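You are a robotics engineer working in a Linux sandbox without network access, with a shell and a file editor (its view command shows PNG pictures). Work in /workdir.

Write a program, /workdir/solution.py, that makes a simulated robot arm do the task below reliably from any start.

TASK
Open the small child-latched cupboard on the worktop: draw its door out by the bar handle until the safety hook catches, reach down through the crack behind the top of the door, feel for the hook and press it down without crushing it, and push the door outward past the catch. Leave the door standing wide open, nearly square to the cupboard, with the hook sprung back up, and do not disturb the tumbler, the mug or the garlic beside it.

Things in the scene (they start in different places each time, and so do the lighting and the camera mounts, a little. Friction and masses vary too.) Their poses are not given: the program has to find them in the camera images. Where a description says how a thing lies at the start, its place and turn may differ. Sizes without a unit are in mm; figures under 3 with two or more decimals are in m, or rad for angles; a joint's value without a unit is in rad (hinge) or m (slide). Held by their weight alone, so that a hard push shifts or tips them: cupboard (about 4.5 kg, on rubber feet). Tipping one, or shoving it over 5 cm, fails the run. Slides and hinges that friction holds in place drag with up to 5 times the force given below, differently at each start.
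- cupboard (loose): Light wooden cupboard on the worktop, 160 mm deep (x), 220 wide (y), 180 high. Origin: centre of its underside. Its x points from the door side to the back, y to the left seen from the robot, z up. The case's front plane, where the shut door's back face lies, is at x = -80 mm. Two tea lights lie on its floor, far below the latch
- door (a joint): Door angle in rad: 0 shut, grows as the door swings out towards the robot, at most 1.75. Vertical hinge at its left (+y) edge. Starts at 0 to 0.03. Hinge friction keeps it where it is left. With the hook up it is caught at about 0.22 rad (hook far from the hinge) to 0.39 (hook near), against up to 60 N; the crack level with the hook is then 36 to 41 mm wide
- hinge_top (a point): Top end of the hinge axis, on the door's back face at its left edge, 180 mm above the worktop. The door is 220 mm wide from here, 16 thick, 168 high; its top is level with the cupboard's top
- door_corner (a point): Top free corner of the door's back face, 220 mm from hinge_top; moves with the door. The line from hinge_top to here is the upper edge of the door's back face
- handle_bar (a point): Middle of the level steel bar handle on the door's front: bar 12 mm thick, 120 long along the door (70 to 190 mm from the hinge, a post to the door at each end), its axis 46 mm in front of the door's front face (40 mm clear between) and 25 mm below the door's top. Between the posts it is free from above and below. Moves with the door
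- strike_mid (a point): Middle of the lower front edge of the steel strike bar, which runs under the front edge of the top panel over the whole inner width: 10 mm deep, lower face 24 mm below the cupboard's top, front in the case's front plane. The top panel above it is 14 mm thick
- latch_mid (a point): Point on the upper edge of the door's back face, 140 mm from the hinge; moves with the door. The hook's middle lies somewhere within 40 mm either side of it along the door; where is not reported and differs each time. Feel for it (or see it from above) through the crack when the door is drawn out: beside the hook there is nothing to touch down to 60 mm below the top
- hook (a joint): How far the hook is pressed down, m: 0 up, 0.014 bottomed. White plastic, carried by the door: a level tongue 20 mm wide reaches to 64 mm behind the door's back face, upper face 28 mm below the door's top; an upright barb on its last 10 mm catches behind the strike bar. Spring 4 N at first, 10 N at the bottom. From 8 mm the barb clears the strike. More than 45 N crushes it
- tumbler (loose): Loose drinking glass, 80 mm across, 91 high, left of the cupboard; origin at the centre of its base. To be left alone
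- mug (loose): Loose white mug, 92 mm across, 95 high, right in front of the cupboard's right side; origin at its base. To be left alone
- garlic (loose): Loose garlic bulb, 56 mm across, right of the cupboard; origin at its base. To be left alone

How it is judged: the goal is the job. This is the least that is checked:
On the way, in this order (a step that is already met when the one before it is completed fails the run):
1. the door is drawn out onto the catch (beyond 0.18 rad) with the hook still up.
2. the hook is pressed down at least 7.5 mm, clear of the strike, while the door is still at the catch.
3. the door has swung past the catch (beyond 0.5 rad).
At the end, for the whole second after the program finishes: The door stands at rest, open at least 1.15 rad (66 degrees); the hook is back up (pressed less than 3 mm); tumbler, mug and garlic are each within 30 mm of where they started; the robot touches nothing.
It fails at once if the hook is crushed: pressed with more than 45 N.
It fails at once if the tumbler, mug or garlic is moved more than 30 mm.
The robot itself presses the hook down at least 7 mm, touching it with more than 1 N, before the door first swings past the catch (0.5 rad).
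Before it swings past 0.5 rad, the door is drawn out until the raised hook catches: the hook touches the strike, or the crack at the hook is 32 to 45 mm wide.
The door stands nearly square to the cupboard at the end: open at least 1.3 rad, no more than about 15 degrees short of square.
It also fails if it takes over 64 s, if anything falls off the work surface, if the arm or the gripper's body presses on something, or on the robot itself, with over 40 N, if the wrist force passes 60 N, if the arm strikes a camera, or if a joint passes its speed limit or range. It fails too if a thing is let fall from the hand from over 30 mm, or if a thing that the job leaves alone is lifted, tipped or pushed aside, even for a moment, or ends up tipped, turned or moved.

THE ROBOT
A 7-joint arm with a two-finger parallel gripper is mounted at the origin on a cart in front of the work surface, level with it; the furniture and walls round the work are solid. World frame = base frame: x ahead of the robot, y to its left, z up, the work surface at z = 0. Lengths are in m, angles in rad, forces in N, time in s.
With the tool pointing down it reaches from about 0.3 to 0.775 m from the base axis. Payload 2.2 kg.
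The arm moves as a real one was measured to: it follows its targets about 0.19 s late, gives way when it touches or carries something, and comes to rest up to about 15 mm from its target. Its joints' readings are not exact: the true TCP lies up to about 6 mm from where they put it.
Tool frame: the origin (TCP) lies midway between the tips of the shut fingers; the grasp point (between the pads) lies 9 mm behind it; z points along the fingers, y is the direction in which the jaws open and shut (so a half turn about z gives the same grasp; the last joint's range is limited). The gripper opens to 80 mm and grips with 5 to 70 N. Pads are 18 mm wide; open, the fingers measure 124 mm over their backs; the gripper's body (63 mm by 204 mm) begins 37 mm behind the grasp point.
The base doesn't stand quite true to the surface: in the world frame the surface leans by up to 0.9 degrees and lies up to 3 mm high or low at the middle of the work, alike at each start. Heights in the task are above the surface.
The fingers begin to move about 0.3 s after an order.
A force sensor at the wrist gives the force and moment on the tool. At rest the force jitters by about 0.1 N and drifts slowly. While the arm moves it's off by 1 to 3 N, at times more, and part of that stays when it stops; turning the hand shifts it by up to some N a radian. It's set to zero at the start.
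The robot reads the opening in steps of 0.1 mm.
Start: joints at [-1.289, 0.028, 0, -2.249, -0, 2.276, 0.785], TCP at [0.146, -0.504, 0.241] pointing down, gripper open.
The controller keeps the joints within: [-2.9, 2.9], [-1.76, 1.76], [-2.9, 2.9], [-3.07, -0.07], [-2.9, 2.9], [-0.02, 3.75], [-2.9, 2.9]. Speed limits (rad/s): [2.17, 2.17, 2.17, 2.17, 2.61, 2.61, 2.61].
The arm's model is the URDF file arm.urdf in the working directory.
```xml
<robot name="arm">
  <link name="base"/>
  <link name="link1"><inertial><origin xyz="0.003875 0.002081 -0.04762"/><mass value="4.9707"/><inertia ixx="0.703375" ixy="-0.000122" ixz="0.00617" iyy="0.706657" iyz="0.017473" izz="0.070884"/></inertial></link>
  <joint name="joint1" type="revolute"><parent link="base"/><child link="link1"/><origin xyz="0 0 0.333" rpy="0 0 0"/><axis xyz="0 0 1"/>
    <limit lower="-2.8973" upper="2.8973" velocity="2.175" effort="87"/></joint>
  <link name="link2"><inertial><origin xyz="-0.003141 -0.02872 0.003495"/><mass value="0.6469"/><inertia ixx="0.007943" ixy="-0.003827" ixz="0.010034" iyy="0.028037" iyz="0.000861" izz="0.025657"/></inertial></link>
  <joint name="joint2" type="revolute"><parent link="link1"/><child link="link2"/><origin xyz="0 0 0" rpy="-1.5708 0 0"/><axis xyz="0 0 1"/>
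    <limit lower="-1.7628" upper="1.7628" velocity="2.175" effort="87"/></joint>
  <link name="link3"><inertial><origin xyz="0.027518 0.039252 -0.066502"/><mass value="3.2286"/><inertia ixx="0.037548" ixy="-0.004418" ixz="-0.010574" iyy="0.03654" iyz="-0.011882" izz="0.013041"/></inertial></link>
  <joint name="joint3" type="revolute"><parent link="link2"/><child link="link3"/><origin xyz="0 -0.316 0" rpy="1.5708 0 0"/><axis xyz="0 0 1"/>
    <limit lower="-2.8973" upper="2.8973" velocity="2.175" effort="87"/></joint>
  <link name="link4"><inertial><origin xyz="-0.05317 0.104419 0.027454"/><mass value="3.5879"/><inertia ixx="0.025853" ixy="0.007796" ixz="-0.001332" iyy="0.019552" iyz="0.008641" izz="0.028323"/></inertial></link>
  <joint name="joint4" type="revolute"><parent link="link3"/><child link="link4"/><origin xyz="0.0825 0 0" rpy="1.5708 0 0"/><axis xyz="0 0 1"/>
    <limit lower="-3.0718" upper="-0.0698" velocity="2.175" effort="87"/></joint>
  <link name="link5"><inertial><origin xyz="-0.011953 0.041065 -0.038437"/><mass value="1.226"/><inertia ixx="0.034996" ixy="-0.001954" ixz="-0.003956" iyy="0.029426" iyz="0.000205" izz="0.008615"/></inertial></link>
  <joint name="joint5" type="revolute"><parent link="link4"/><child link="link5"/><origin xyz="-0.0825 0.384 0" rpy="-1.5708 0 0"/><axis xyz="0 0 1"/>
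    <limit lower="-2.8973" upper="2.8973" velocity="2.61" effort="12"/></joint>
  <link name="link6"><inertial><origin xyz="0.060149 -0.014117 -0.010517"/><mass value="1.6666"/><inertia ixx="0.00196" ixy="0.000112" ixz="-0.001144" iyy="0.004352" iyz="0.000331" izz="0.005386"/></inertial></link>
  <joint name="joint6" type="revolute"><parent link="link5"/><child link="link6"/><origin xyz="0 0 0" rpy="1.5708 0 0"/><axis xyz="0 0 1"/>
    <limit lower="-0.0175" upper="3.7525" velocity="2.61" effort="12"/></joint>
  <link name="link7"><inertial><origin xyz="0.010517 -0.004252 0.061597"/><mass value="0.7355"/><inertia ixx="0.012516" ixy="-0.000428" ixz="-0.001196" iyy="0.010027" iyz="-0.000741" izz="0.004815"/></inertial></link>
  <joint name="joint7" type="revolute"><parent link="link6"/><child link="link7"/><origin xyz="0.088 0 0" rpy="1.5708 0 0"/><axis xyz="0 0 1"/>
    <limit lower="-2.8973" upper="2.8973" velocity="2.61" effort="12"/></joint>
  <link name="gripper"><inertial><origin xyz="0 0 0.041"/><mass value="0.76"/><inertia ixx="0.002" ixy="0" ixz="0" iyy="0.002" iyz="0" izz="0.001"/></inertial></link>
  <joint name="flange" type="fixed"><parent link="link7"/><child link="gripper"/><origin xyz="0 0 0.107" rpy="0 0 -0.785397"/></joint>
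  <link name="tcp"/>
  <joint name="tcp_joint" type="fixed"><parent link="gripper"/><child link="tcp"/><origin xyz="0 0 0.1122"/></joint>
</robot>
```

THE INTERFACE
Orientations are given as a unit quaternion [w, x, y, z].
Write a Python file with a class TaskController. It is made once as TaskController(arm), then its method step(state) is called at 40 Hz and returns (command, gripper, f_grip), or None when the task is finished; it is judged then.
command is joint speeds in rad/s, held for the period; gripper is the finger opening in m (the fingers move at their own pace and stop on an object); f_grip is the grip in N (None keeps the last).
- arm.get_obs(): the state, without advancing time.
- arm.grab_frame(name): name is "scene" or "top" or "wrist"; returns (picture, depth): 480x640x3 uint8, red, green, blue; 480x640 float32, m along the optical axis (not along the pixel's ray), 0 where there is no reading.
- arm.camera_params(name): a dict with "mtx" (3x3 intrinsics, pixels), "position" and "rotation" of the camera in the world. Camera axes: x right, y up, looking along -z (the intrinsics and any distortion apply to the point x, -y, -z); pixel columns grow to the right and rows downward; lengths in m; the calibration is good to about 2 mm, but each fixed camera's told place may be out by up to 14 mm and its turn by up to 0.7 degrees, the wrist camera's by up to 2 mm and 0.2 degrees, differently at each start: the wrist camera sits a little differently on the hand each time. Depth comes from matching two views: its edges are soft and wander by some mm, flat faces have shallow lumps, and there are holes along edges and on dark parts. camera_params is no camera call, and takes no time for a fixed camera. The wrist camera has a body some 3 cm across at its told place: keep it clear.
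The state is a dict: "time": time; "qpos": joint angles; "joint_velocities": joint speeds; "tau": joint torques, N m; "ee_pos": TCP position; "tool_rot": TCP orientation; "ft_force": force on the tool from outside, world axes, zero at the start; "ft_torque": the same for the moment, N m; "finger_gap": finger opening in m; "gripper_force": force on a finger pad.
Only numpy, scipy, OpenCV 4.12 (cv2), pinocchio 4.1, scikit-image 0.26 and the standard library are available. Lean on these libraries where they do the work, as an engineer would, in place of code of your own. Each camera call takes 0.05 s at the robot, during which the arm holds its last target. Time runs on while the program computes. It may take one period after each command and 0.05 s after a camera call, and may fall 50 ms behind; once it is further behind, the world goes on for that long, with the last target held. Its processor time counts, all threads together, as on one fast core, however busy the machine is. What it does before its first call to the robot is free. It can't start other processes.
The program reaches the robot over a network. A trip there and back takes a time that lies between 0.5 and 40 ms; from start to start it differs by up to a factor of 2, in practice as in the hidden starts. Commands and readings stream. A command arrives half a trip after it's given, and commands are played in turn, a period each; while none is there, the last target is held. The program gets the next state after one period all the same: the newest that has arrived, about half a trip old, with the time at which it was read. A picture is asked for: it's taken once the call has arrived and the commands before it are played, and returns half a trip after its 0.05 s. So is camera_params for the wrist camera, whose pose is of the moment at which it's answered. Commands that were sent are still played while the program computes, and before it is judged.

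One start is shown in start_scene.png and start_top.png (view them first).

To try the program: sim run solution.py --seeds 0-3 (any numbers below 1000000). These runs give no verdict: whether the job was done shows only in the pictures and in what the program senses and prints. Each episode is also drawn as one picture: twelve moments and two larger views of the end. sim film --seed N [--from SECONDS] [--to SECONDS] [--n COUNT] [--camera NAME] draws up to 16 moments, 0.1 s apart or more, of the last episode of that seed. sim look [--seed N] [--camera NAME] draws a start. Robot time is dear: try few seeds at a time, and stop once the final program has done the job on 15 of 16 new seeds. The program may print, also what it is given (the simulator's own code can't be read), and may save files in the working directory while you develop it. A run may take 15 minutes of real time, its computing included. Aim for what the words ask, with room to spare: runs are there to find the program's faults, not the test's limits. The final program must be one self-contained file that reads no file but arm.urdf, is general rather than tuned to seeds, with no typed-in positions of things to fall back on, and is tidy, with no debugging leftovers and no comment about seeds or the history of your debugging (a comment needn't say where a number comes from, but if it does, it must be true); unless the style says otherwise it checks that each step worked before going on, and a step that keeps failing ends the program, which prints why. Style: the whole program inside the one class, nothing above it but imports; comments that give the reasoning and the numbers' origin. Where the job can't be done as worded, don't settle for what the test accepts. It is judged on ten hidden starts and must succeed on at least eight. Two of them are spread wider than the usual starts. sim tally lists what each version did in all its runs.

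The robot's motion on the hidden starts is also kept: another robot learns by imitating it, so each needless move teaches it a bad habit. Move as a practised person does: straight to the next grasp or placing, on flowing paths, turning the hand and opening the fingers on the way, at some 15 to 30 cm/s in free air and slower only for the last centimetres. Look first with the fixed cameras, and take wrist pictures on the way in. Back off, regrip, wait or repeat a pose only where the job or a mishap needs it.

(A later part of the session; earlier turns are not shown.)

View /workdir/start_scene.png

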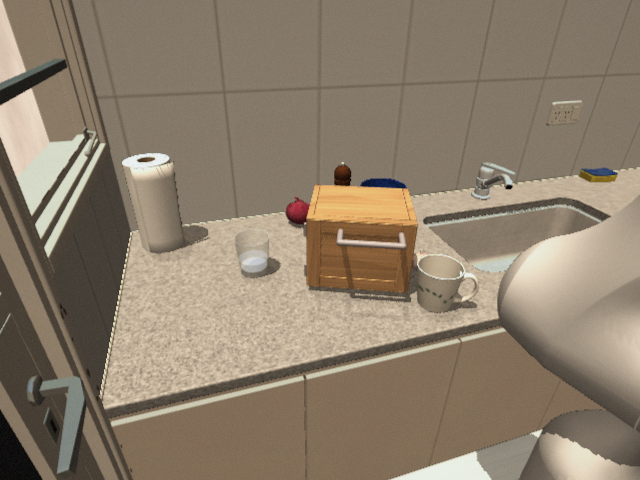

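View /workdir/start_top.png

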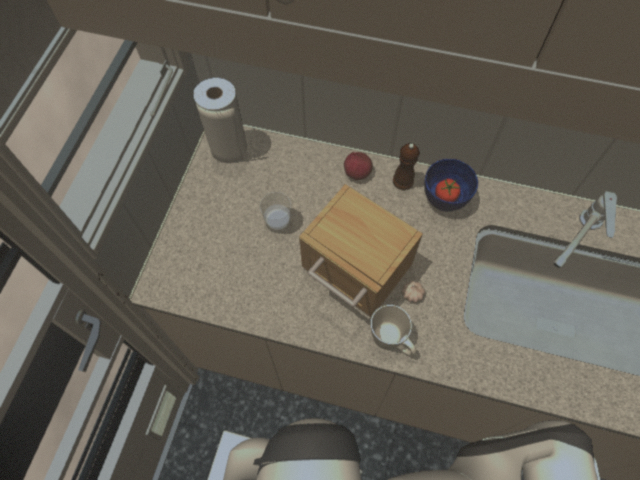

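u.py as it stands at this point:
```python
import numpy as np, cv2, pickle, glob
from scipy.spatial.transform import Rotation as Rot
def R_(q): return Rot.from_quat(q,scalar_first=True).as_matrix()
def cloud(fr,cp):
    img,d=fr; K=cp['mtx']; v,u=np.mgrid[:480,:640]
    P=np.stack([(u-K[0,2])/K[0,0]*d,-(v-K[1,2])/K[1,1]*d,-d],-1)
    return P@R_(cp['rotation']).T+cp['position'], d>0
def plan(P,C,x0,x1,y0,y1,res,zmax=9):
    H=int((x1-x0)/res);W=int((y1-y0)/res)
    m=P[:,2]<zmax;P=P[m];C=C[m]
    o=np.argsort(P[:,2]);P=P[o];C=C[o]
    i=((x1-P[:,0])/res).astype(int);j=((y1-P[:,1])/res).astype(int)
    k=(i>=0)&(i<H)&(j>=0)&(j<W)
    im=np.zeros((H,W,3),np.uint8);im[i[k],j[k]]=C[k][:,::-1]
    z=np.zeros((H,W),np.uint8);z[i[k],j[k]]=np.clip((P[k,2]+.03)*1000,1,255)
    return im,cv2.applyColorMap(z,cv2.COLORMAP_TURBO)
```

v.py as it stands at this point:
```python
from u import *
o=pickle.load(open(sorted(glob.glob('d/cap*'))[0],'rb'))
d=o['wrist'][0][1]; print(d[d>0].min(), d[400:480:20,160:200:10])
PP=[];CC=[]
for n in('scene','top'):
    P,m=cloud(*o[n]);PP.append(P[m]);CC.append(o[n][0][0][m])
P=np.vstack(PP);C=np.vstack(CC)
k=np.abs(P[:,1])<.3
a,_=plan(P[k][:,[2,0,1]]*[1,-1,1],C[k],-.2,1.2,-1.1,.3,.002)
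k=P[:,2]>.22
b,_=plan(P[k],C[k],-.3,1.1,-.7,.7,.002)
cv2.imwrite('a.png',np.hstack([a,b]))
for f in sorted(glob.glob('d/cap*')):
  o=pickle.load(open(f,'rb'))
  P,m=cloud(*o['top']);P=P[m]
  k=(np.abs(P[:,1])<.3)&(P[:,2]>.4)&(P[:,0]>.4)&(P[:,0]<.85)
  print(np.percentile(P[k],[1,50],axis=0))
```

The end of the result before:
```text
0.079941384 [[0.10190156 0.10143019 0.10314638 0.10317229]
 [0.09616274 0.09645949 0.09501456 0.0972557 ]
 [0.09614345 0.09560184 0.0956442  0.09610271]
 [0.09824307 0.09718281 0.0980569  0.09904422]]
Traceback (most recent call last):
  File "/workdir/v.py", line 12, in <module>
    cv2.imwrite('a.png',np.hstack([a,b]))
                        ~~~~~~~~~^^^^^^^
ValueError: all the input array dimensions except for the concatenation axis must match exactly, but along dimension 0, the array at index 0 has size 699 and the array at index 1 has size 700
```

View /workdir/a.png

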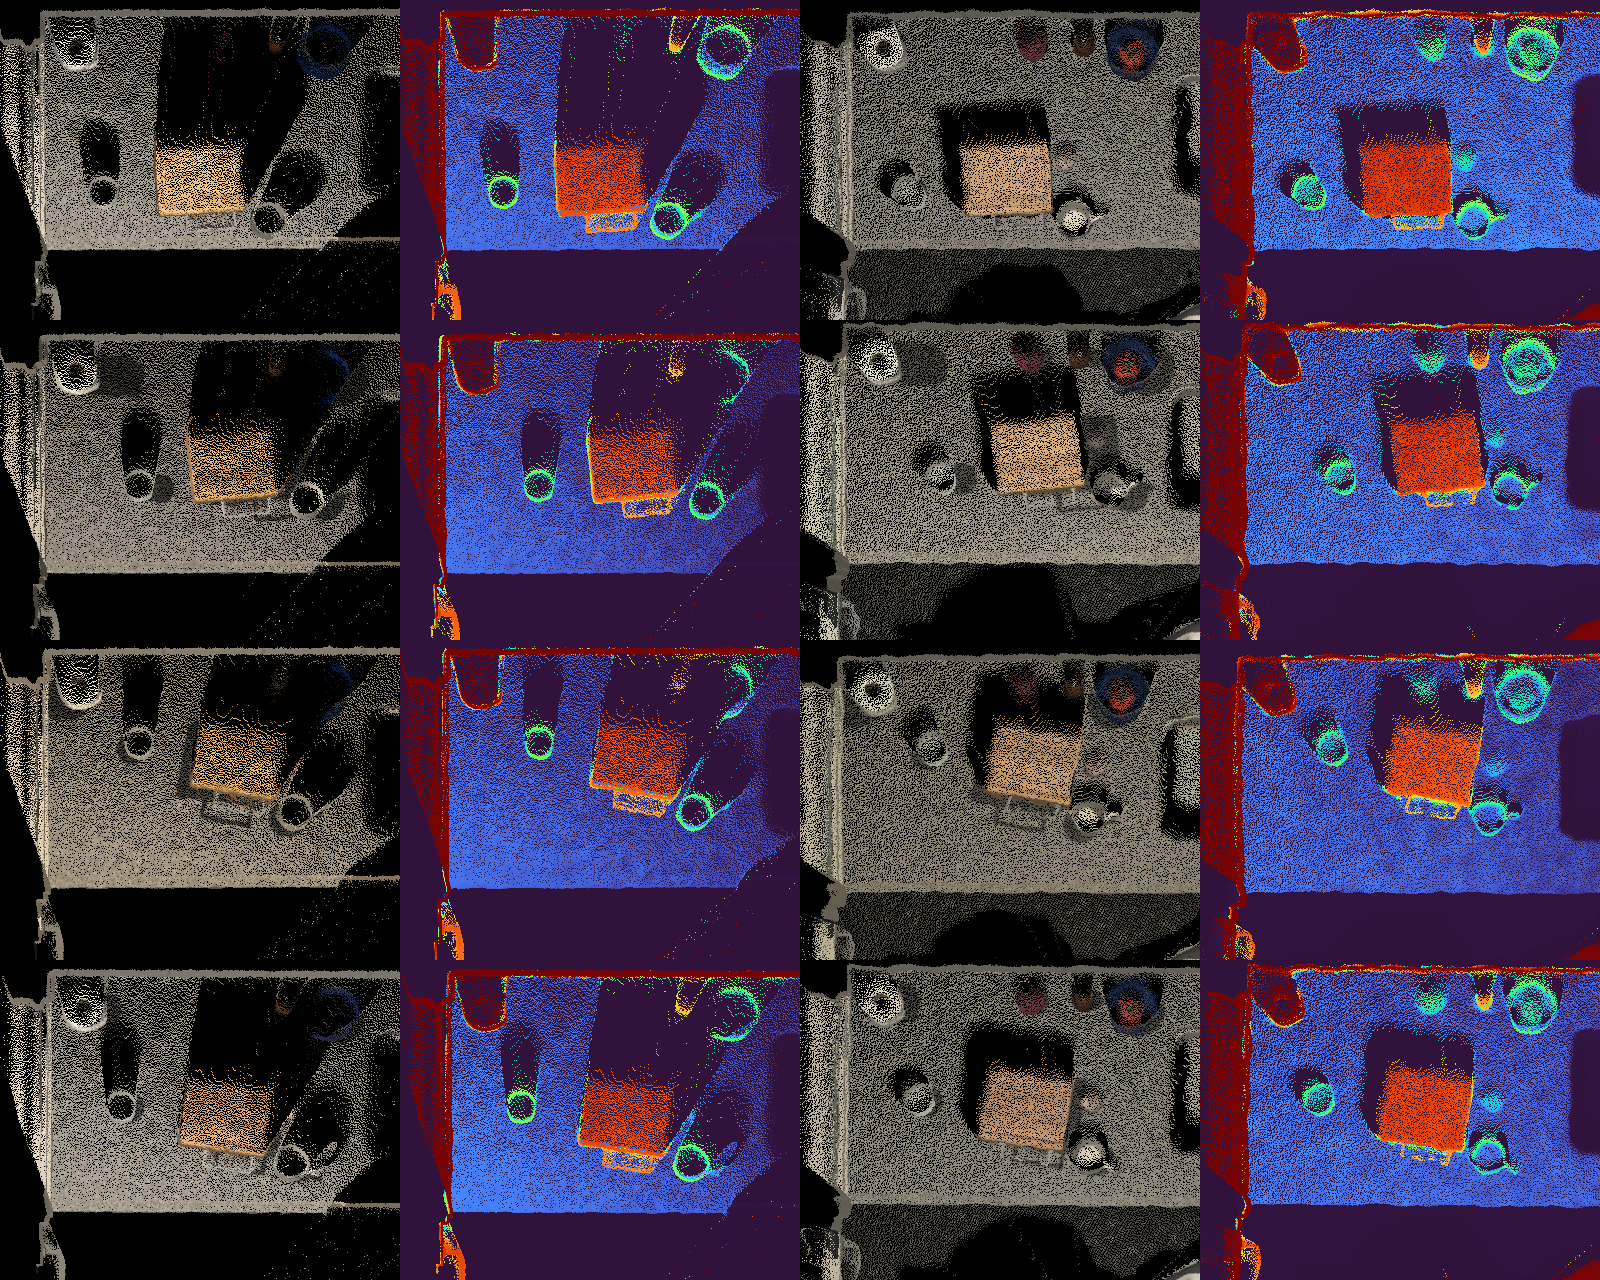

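```bash
cd /workdir; sed -i 's/np.hstack(\[a,b\])/np.hstack([a[:699],b[:699]])/' v.py; python3 v.py
```

View /workdir/a.png

```text
0.079941384 [[0.10190156 0.10143019 0.10314638 0.10317229]
 [0.09616274 0.09645949 0.09501456 0.0972557 ]
 [0.09614345 0.09560184 0.0956442  0.09610271]
 [0.09824307 0.09718281 0.0980569  0.09904422]]
[[ 0.6195317  -0.29697507  0.64827351]
 [ 0.62384653 -0.11221721  0.75102905]]
[[ 0.6304129  -0.29679962  0.64883861]
 [ 0.63471635 -0.10216057  0.74839194]]
[[ 0.6107712  -0.29696489  0.63497731]
 [ 0.61535666 -0.1110916   0.72403473]]
[[ 0.62901066 -0.29689777  0.64228624]
 [ 0.63436479 -0.1109964   0.74523548]]
```

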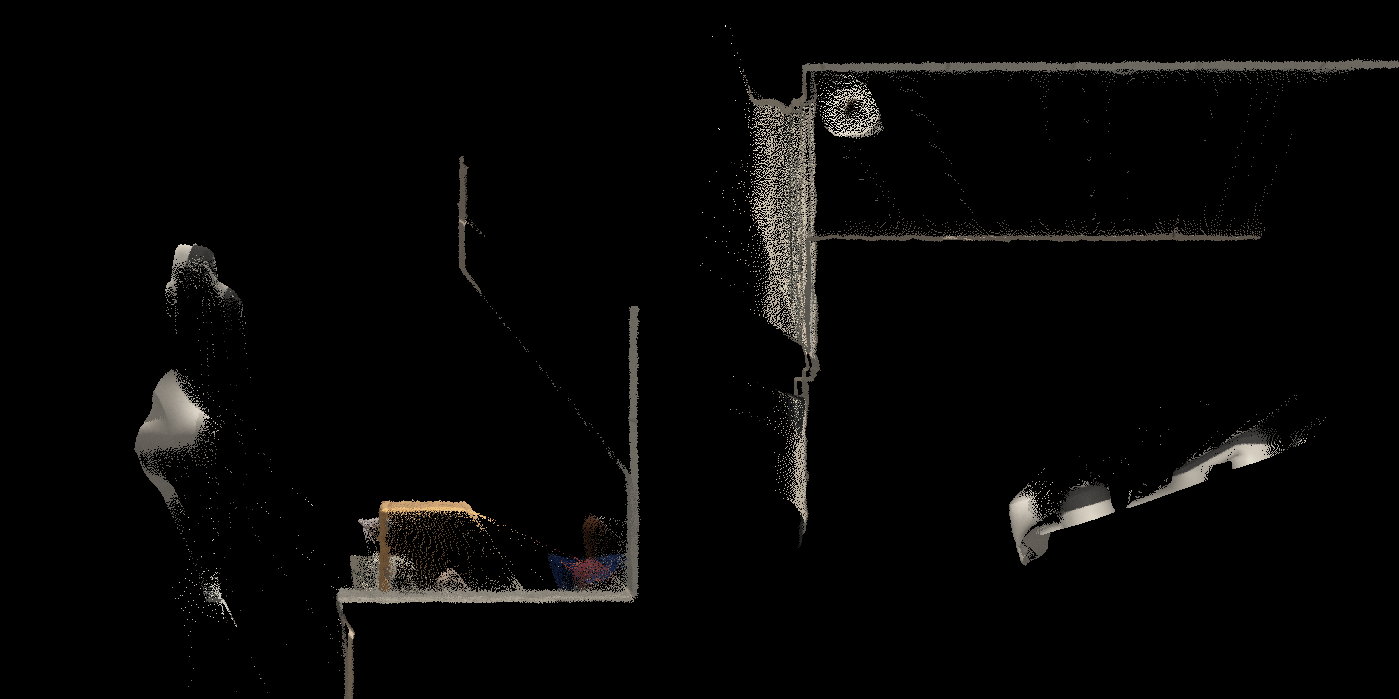

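```bash
cd /workdir; cat > ex1.py <<'E'
import numpy as np, pickle, time, cv2, pinocchio as pin
from scipy.spatial.transform import Rotation
class TaskController:
    DT=.025
    def __init__(s, arm):
        s.arm=arm; s.model=pin.buildModelFromUrdf('arm.urdf'); s.data=s.model.createData(); s.f=s.model.getFrameId('tcp')
        s.g=s.run(); s.log=[]; s.pics=[]
    def step(s, st):
        s.st=st
        v=next(s.g,None)
        if v is None:
            pickle.dump((s.log,s.pics,s.c,s.yawc),open('d/ex1_%d.pkl'%int(s.c[0]*1000),'wb')); return None
        s.log.append((st,s.q.copy(),s.p.copy()))
        return v,0.,20.
    def cloud(s,name):
        img,d=s.arm.grab_frame(name); cp=s.arm.camera_params(name); K=cp['mtx']
        v,u=np.mgrid[:480:2,:640:2]; d=d[::2,::2]
        P=np.stack([(u-K[0,2])/K[0,0]*d,-(v-K[1,2])/K[1,1]*d,-d],-1)[d>0]
        return P@Rotation.from_quat(cp['rotation'],scalar_first=True).as_matrix().T+cp['position']
    def find(s,P):
        P=P[(abs(P[:,2]-.18)<.02)&(abs(P[:,0]-.6)<.3)&(abs(P[:,1])<.42)]
        g=np.zeros((200,200),np.uint8); ij=((P[:,:2]-[.1,-.5])/.005).astype(int); g[ij[:,1],ij[:,0]]=1
        g=cv2.morphologyEx(g,cv2.MORPH_CLOSE,np.ones((3,3))); g=cv2.morphologyEx(g,cv2.MORPH_OPEN,cv2.getStructuringElement(2,(9,9)))
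        c=max(cv2.findContours(g,0,1)[0],key=cv2.contourArea); (x,y),wh,a=cv2.minAreaRect(c)
        print(x*.005+.1,y*.005-.5,wh,a)
        return np.array([x+.5,y+.5])*.005+[.1,-.5],np.radians((a+45)%90-45)
    def ik(s,p,yaw):
        R=Rotation.from_euler('xz',[np.pi,yaw]).as_matrix(); q=s.q.copy()
        for _ in range(3):
            J=pin.computeFrameJacobian(s.model,s.data,q,s.f,pin.LOCAL_WORLD_ALIGNED); pin.framesForwardKinematics(s.model,s.data,q); M=s.data.oMf[s.f]
            e=np.r_[p-M.translation,pin.log3(R@M.rotation.T),-q[2]]
            q+=np.linalg.solve(np.vstack([J,np.eye(7)[2]]),e)
        return q
    def move(s,p,yaw,T,via=0):
        p0,y0=s.p,s.yaw; n=int(T/s.DT)
        for i in range(1,n+1):
            t=i/n; a=t**3*(10-15*t+6*t*t)
            s.p=p0+(p-p0)*a+4*a*(1-a)*np.array(via); s.yaw=y0+(yaw-y0)*a
            q=s.ik(s.p,s.yaw); v=(q-s.q)/s.DT; s.q=q
            yield v
    def pic(s):
        t0=s.st['time']; fr=s.arm.grab_frame('wrist'); o=s.arm.get_obs(); cp=s.arm.camera_params('wrist'); s.pics.append((fr,cp,t0,o,s.arm.get_obs()))
    def run(s):
        s.c,s.yawc=s.find(s.cloud('top')); s.find(s.cloud('scene'))
        s.q=s.st['qpos'].copy(); s.p=s.st['ee_pos'].copy(); R=Rotation.from_quat(s.st['tool_rot'],scalar_first=True).as_matrix(); s.yaw=np.arctan2(R[1,0],R[0,0])
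        y=s.yawc; ex=np.array([np.cos(y),np.sin(y),0]); ey=np.array([-np.sin(y),np.cos(y),0]); ez=np.array([0,0,1.])
        g=np.r_[s.c,0]-.108*ex-.03*ey
        yield from s.move(g+.27*ez,y,3.2,[.06,-.04,0]); yield from s.move(s.p,y,.6); s.pic()
        yield from s.move(g+.225*ez,y,.8); yield from s.move(s.p,y,.6); s.pic()
        yield from s.move(g+.2*ez,y,.8); yield from s.move(s.p,y,.6); s.pic()
        yield from s.move(s.p-.04*ex,y,1.6); yield from s.move(s.p,y,.6)
        yield from s.move(s.p+.04*ex+.03*ez,y,.8); yield from s.move(s.p,y,.4)
        for i,v in enumerate(s.move(s.p+.08*ey,y,1.)):
            if i==26: s.pic()
            yield v
        yield from s.move(s.p,y,.6); s.pic()
E
sim run ex1.py --seeds 1-2; ls d
```

```text
seed 1: ran (13.43 s)
  peaks (forces smoothed over 0.04 s; joint_speed as a share of its limit): {'wrist_N': 1.03, 'joint_speed': 0.35}
  printed:
    0.6873027038574219 0.014490814208984348 (44.24885940551758, 36.66701126098633) 80.13418579101562
    0.6929053497314454 0.002432479858398451 (42.57933807373047, 33.53739547729492) 80.53767395019531
seed 2: ran (13.37 s)
  peaks (forces smoothed over 0.04 s; joint_speed as a share of its limit): {'wrist_N': 0.99, 'joint_speed': 0.33}
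  printed:
    0.6598500061035156 0.008549957275390652 (38.890872955322266, 43.55778121948242) 8.13010311126709
    0.6339483261108398 0.012620735168457076 (34.54692459106445, 43.43279266357422) 4.763641834259033
seed 1 drawn, picture: /workdir/pics/film_6_1.png
seed 2 drawn, picture: /workdir/pics/film_6_2.png
2 run
cap_1799216939692.pkl
cap_1799216939710.pkl
cap_1799216939849.pkl
cap_1799216940585.pkl
ex1_662.pkl
ex1_689.pkl
```

```bash
cd /workdir; cat >> u.py <<'E'
def plot(series,W=1500,H=230):
    ims=[]
    for name,t,Y in series:
        Y=np.asarray(Y,float).reshape(len(t),-1); im=np.full((H,W,3),255,np.uint8); lo,hi=Y.min(),Y.max()+1e-9
        X=lambda t_:50+(t_-t[0])/(t[-1]-t[0])*(W-60); Z=lambda y:H-15-(y-lo)/(hi-lo)*(H-30)
        for k in np.arange(np.ceil(t[0]),t[-1]): cv2.line(im,(int(X(k)),0),(int(X(k)),H),(225,)*3);cv2.putText(im,'%d'%k,(int(X(k)),H-2),0,.4,(0,0,0))
        st=10**np.floor(np.log10((hi-lo)/2)); st*= 2 if (hi-lo)/st>10 else 1
        for y in np.arange(np.ceil(lo/st)*st,hi,st): cv2.line(im,(50,int(Z(y))),(W,int(Z(y))),(225,)*3);cv2.putText(im,'%.3g'%y,(0,int(Z(y))),0,.4,(0,0,0))
        for j in range(Y.shape[1]): cv2.polylines(im,[np.c_[X(t),Z(Y[:,j])].astype(np.int32)],False,[(0,0,255),(0,160,0),(255,0,0),(0,0,0),(200,0,200),(200,200,0),(0,150,255)][j],1,16)
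        cv2.putText(im,name,(60,14),0,.5,(0,0,0)); ims.append(im)
    return np.vstack(ims)
E
cat > v.py <<'E'
from u import *
rows=[];pl=[]
for f in sorted(glob.glob('d/ex1*')):
    log,pics,c,y=pickle.load(open(f,'rb'))
    rows.append(np.hstack([p[0][0][:,:,::-1] for p in pics[:3]]))
    rows.append(np.hstack([cv2.applyColorMap(np.clip((cloud(p[0],p[1])[0][...,2]-.12)*3000,0,255).astype(np.uint8)*(p[0][1]>0),cv2.COLORMAP_TURBO) for p in pics[:3]]))
    print([(p[2],p[3]['time'],p[4]['time']) for p in pics])
    t=np.array([l[0]['time'] for l in log]);P=np.array([l[0]['ee_pos'] for l in log]);Pr=np.array([l[2] for l in log])
    Q=np.array([l[0]['qpos'] for l in log]);Qr=np.array([l[1] for l in log]);F=np.array([l[0]['ft_force'] for l in log])
    D=lambda A:np.array([np.interp(t-.19,t,a) for a in A.T]).T
    pl+=[('err mm',t,(P-D(Pr))*1e3),('qerr mrad',t,(Q-D(Qr))*1e3),('F',t,F)]
cv2.imwrite('a.png',np.vstack(rows));cv2.imwrite('b.png',plot(pl))
E
python3 v.py
```

View /workdir/a.png

View /workdir/b.png

```text
[(3.9083, 3.975, 4.0), (5.375, 5.4417, 5.4583), (6.8333, 6.9083, 6.925), (10.95, 11.0167, 11.0417), (11.9667, 12.0333, 12.0583)]
[(3.9167, 3.9917, 4.0167), (5.3917, 5.475, 5.5), (6.875, 6.95, 6.975), (11.0, 11.075, 11.1), (12.025, 12.1, 12.125)]
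```

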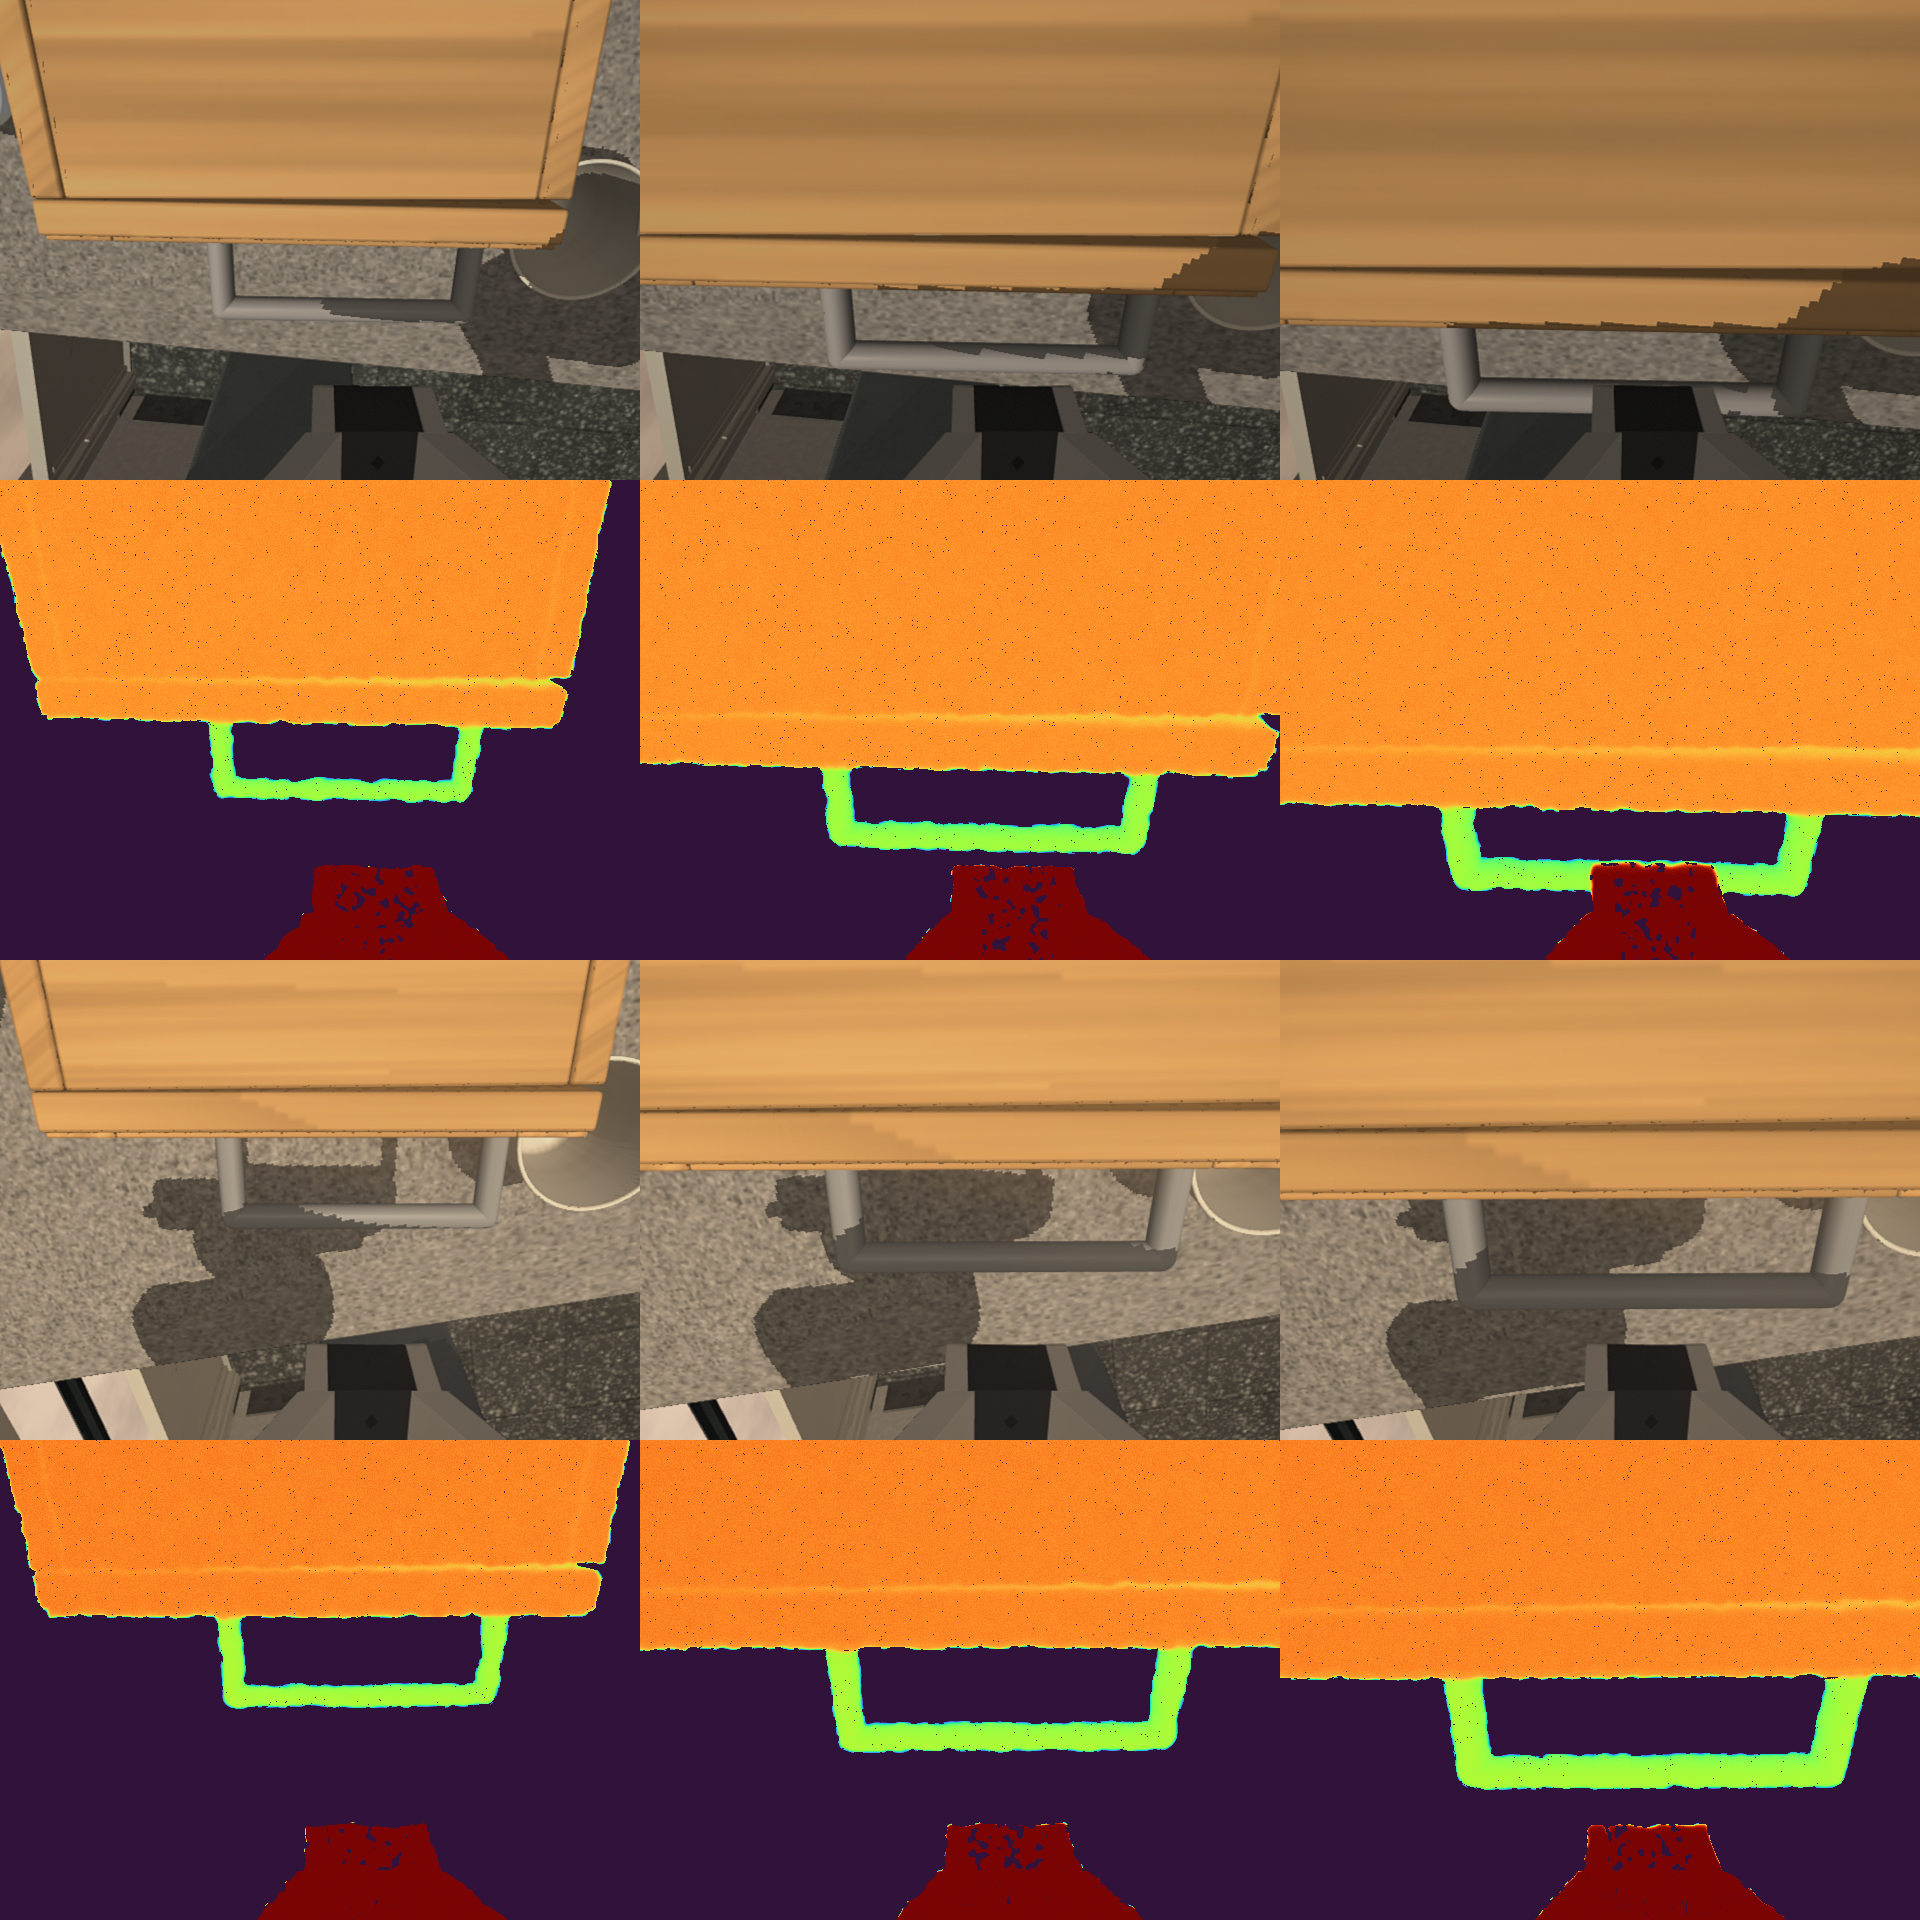

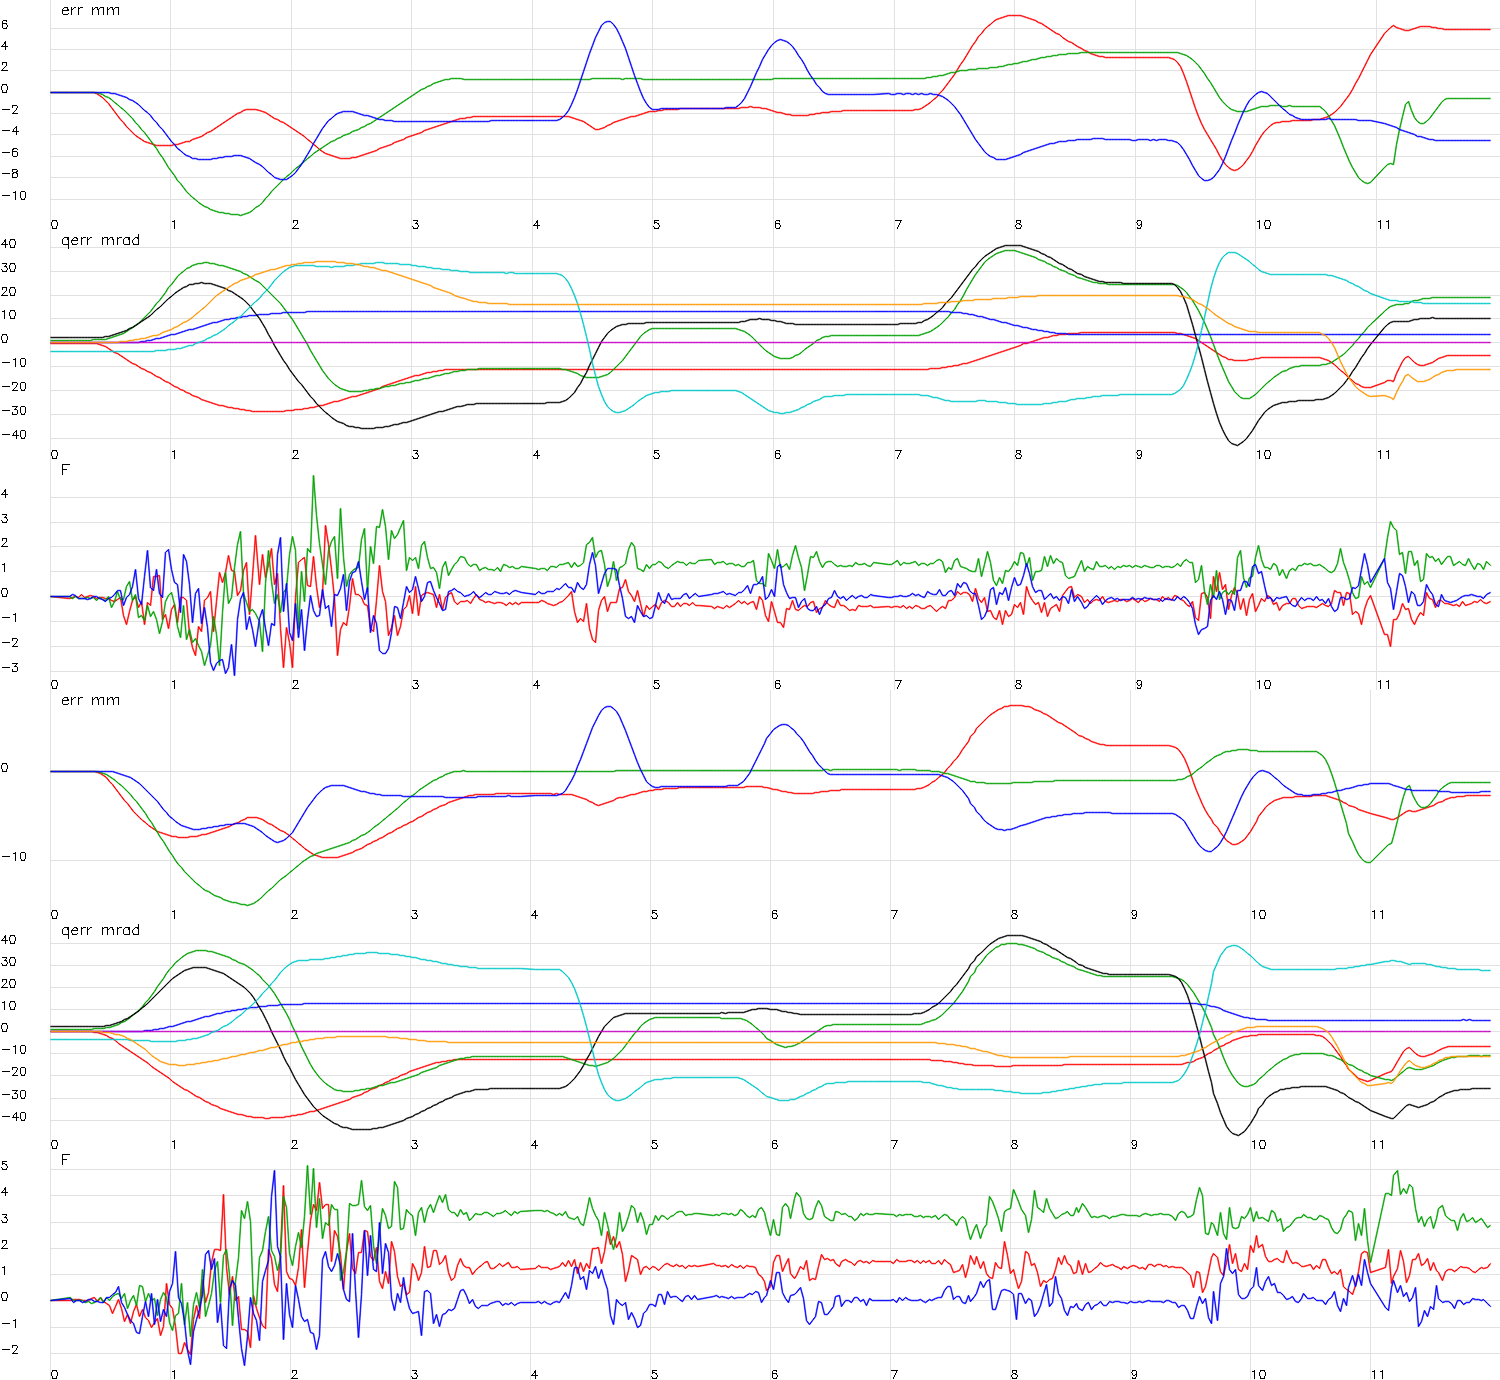

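```bash
cd /workdir; cat > v.py <<'E'
from u import *
import pinocchio as pin
from scipy.optimize import least_squares
np.set_printoptions(precision=3,suppress=True,linewidth=150)
m=pin.buildModelFromUrdf('arm.urdf');d=m.createData();fid=m.getFrameId('tcp')
L=[]
for f in sorted(glob.glob('d/ex1*')):
    log,pics,c,y=pickle.load(open(f,'rb'))
    fr,cp,t0,o,o2=pics[0];P,k=cloud(fr,cp);R=R_(o['tool_rot']);T=(P[k]-o['ee_pos'])@R*1e3
    T=T[(T[:,2]<3)&(T[:,2]>-60)]
    for z in range(0,-28,-3):
        s=T[abs(T[:,2]-z)<1]
        if len(s)>10: print(z,'x',np.percentile(s[:,0],[50,90]),'y',np.percentile(s[:,1],[1,99]))
    # timing of moving picture
    t=np.array([l[0]['time'] for l in log]);Q=np.array([l[0]['qpos'] for l in log]);Qr=np.array([l[1] for l in log]);V=np.array([l[0]['joint_velocities'] for l in log])
    tau=np.array([l[0]['tau'] for l in log]);G=np.array([pin.computeGeneralizedGravity(m,d,q).copy() for q in Q])
    J=np.array([pin.computeFrameJacobian(m,d,q,fid,pin.LOCAL_WORLD_ALIGNED).copy() for q in Q])
    L.append((t,Q,Qr,V,tau-G,J))
t,Q,Qr,V,tg,J=L[0]
cv2.imwrite('b.png',plot([('tau-g',t,tg),('V',t,V),('e',t,Qr-Q)],H=350))
E
python3 v.py
```

View /workdir/b.png

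```text
0 x [3.893 4.774] y [-24.003  25.042]
-3 x [6.346 6.873] y [-22.606  25.596]
-6 x [6.866 7.41 ] y [-13.502  16.229]
-9 x [6.887 7.557] y [-13.937  17.612]
-12 x [6.928 7.586] y [-13.643  18.805]
-15 x [6.852 7.607] y [-18.417  18.575]
-18 x [1.948 7.018] y [-14.13   15.386]
-21 x [6.445 7.673] y [-19.004  20.346]
-24 x [7.073 8.076] y [-19.698  20.764]
-27 x [7.624 8.421] y [-20.723  21.642]
0 x [4.231 5.426] y [-27.015  35.4  ]
-3 x [6.744 7.371] y [-21.029  30.219]
-6 x [7.778 8.365] y [-15.919  16.738]
-9 x [7.779 8.53 ] y [-16.801  14.607]
-12 x [7.911 8.524] y [-18.792  17.823]
-15 x [7.948 8.573] y [-19.112  18.617]
-18 x [2.417 7.899] y [-14.935  11.872]
-21 x [7.162 8.741] y [-18.896  17.143]
-24 x [8.002 9.014] y [-21.748  21.721]
-27 x [8.406 9.185] y [-22.357  21.159]
```

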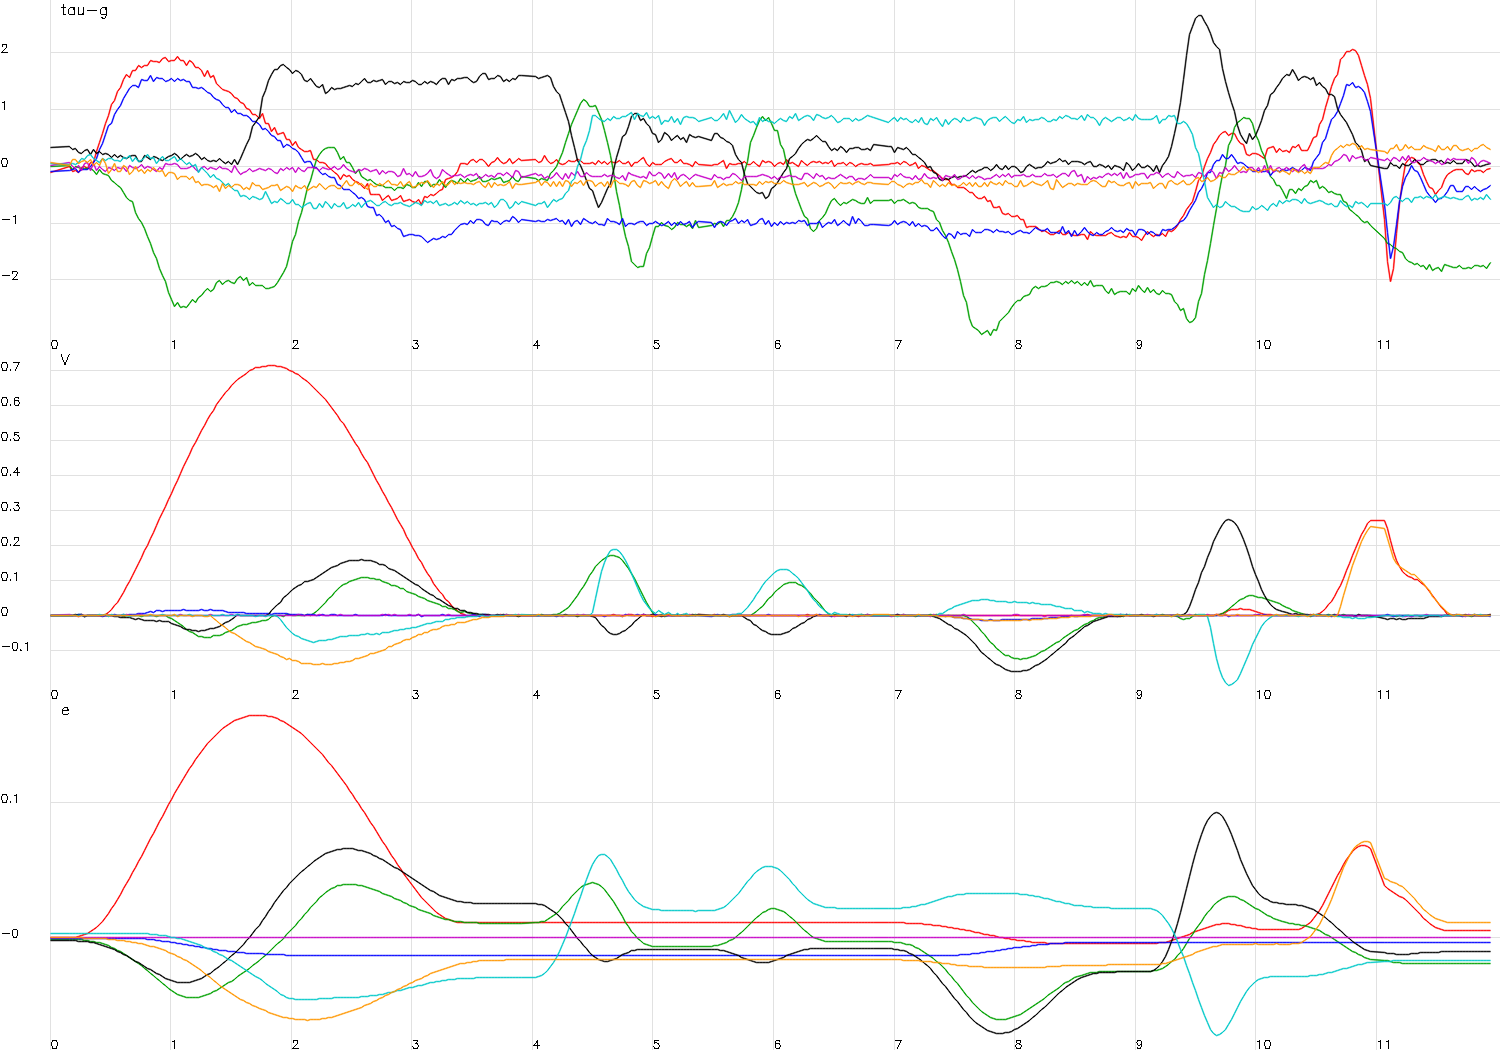

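```bash
cd /workdir; sed -i '$d' v.py; cat >> v.py <<'E'
def res(x,show=False):
    out=[]
    for t,Q,Qr,V,tg,J in L:
        E=np.array([np.interp(t-x[18],t,a) for a in Qr.T]).T-Q
        Kx=np.diag([x[0]]*3+[x[1]]*3);Dx=np.diag([x[2]]*3+[x[3]]*3);JT=J.transpose(0,2,1)
        Kp=JT@Kx@J+np.diag(x[4:11]);Kd=JT@Dx@J+np.diag(x[11:18])
        r=np.einsum('nij,nj->ni',Kp,E)-np.einsum('nij,nj->ni',Kd,V)-tg+x[19:26]
        out.append(r[(t<10.8)])
    return np.concatenate(out).ravel()
s=least_squares(res,np.r_[750,15,37,2,[40,30,50,25,35,25,10],[4,6,5,5,3,2,1],.06,np.zeros(7)],x_scale='jac')
print(s.x,s.fun.reshape(-1,7).std(0))
for t,Q,Qr,V,tg,J in L:
  for j in range(7):
    A=np.gradient(V,t,axis=0);In=np.array([pin.rnea(m,d,q,v,a)-pin.computeGeneralizedGravity(m,d,q) for q,v,a in zip(Q,V,A)])
    r=tg[:,j];print(j,[ (np.median(r[k]).round(2),k.sum()) if k.any() else None for k in (V[:,j]>.012,V[:,j]<-.012)])
E
python3 v.py | tail -18
```

```text
-24 x [8.002 9.014] y [-21.748  21.721]
-27 x [8.406 9.185] y [-22.357  21.159]
[323.095  12.347  33.451   1.574  39.426  36.394  59.05   28.72  -34.878  25.201  10.383   6.038   5.933  -6.907   6.559   5.07    2.689   1.015
   0.094  -0.353  -0.293  -0.203   0.266  -0.018   0.023   0.091] [0.194 0.114 0.139 0.197 0.085 0.119 0.07 ]
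0 [(np.float64(0.4), np.int64(163)), None]
1 [(np.float64(-0.24), np.int64(122)), (np.float64(-2.15), np.int64(72))]
2 [(np.float64(1.43), np.int64(24)), (np.float64(-1.13), np.int64(9))]
3 [(np.float64(1.47), np.int64(96)), (np.float64(0.04), np.int64(115))]
4 [None, None]
5 [(np.float64(0.83), np.int64(92)), (np.float64(-0.68), np.int64(75))]
6 [(np.float64(0.31), np.int64(32)), (np.float64(-0.34), np.int64(105))]
0 [(np.float64(0.34), np.int64(171)), None]
1 [(np.float64(-0.38), np.int64(165)), (np.float64(-2.22), np.int64(73))]
2 [(np.float64(1.46), np.int64(22)), (np.float64(-1.22), np.int64(13))]
3 [(np.float64(1.51), np.int64(137)), (np.float64(0.08), np.int64(121))]
4 [None, None]
5 [(np.float64(0.88), np.int64(93)), (np.float64(-0.63), np.int64(107))]
6 [(np.float64(0.3), np.int64(121)), None]
```

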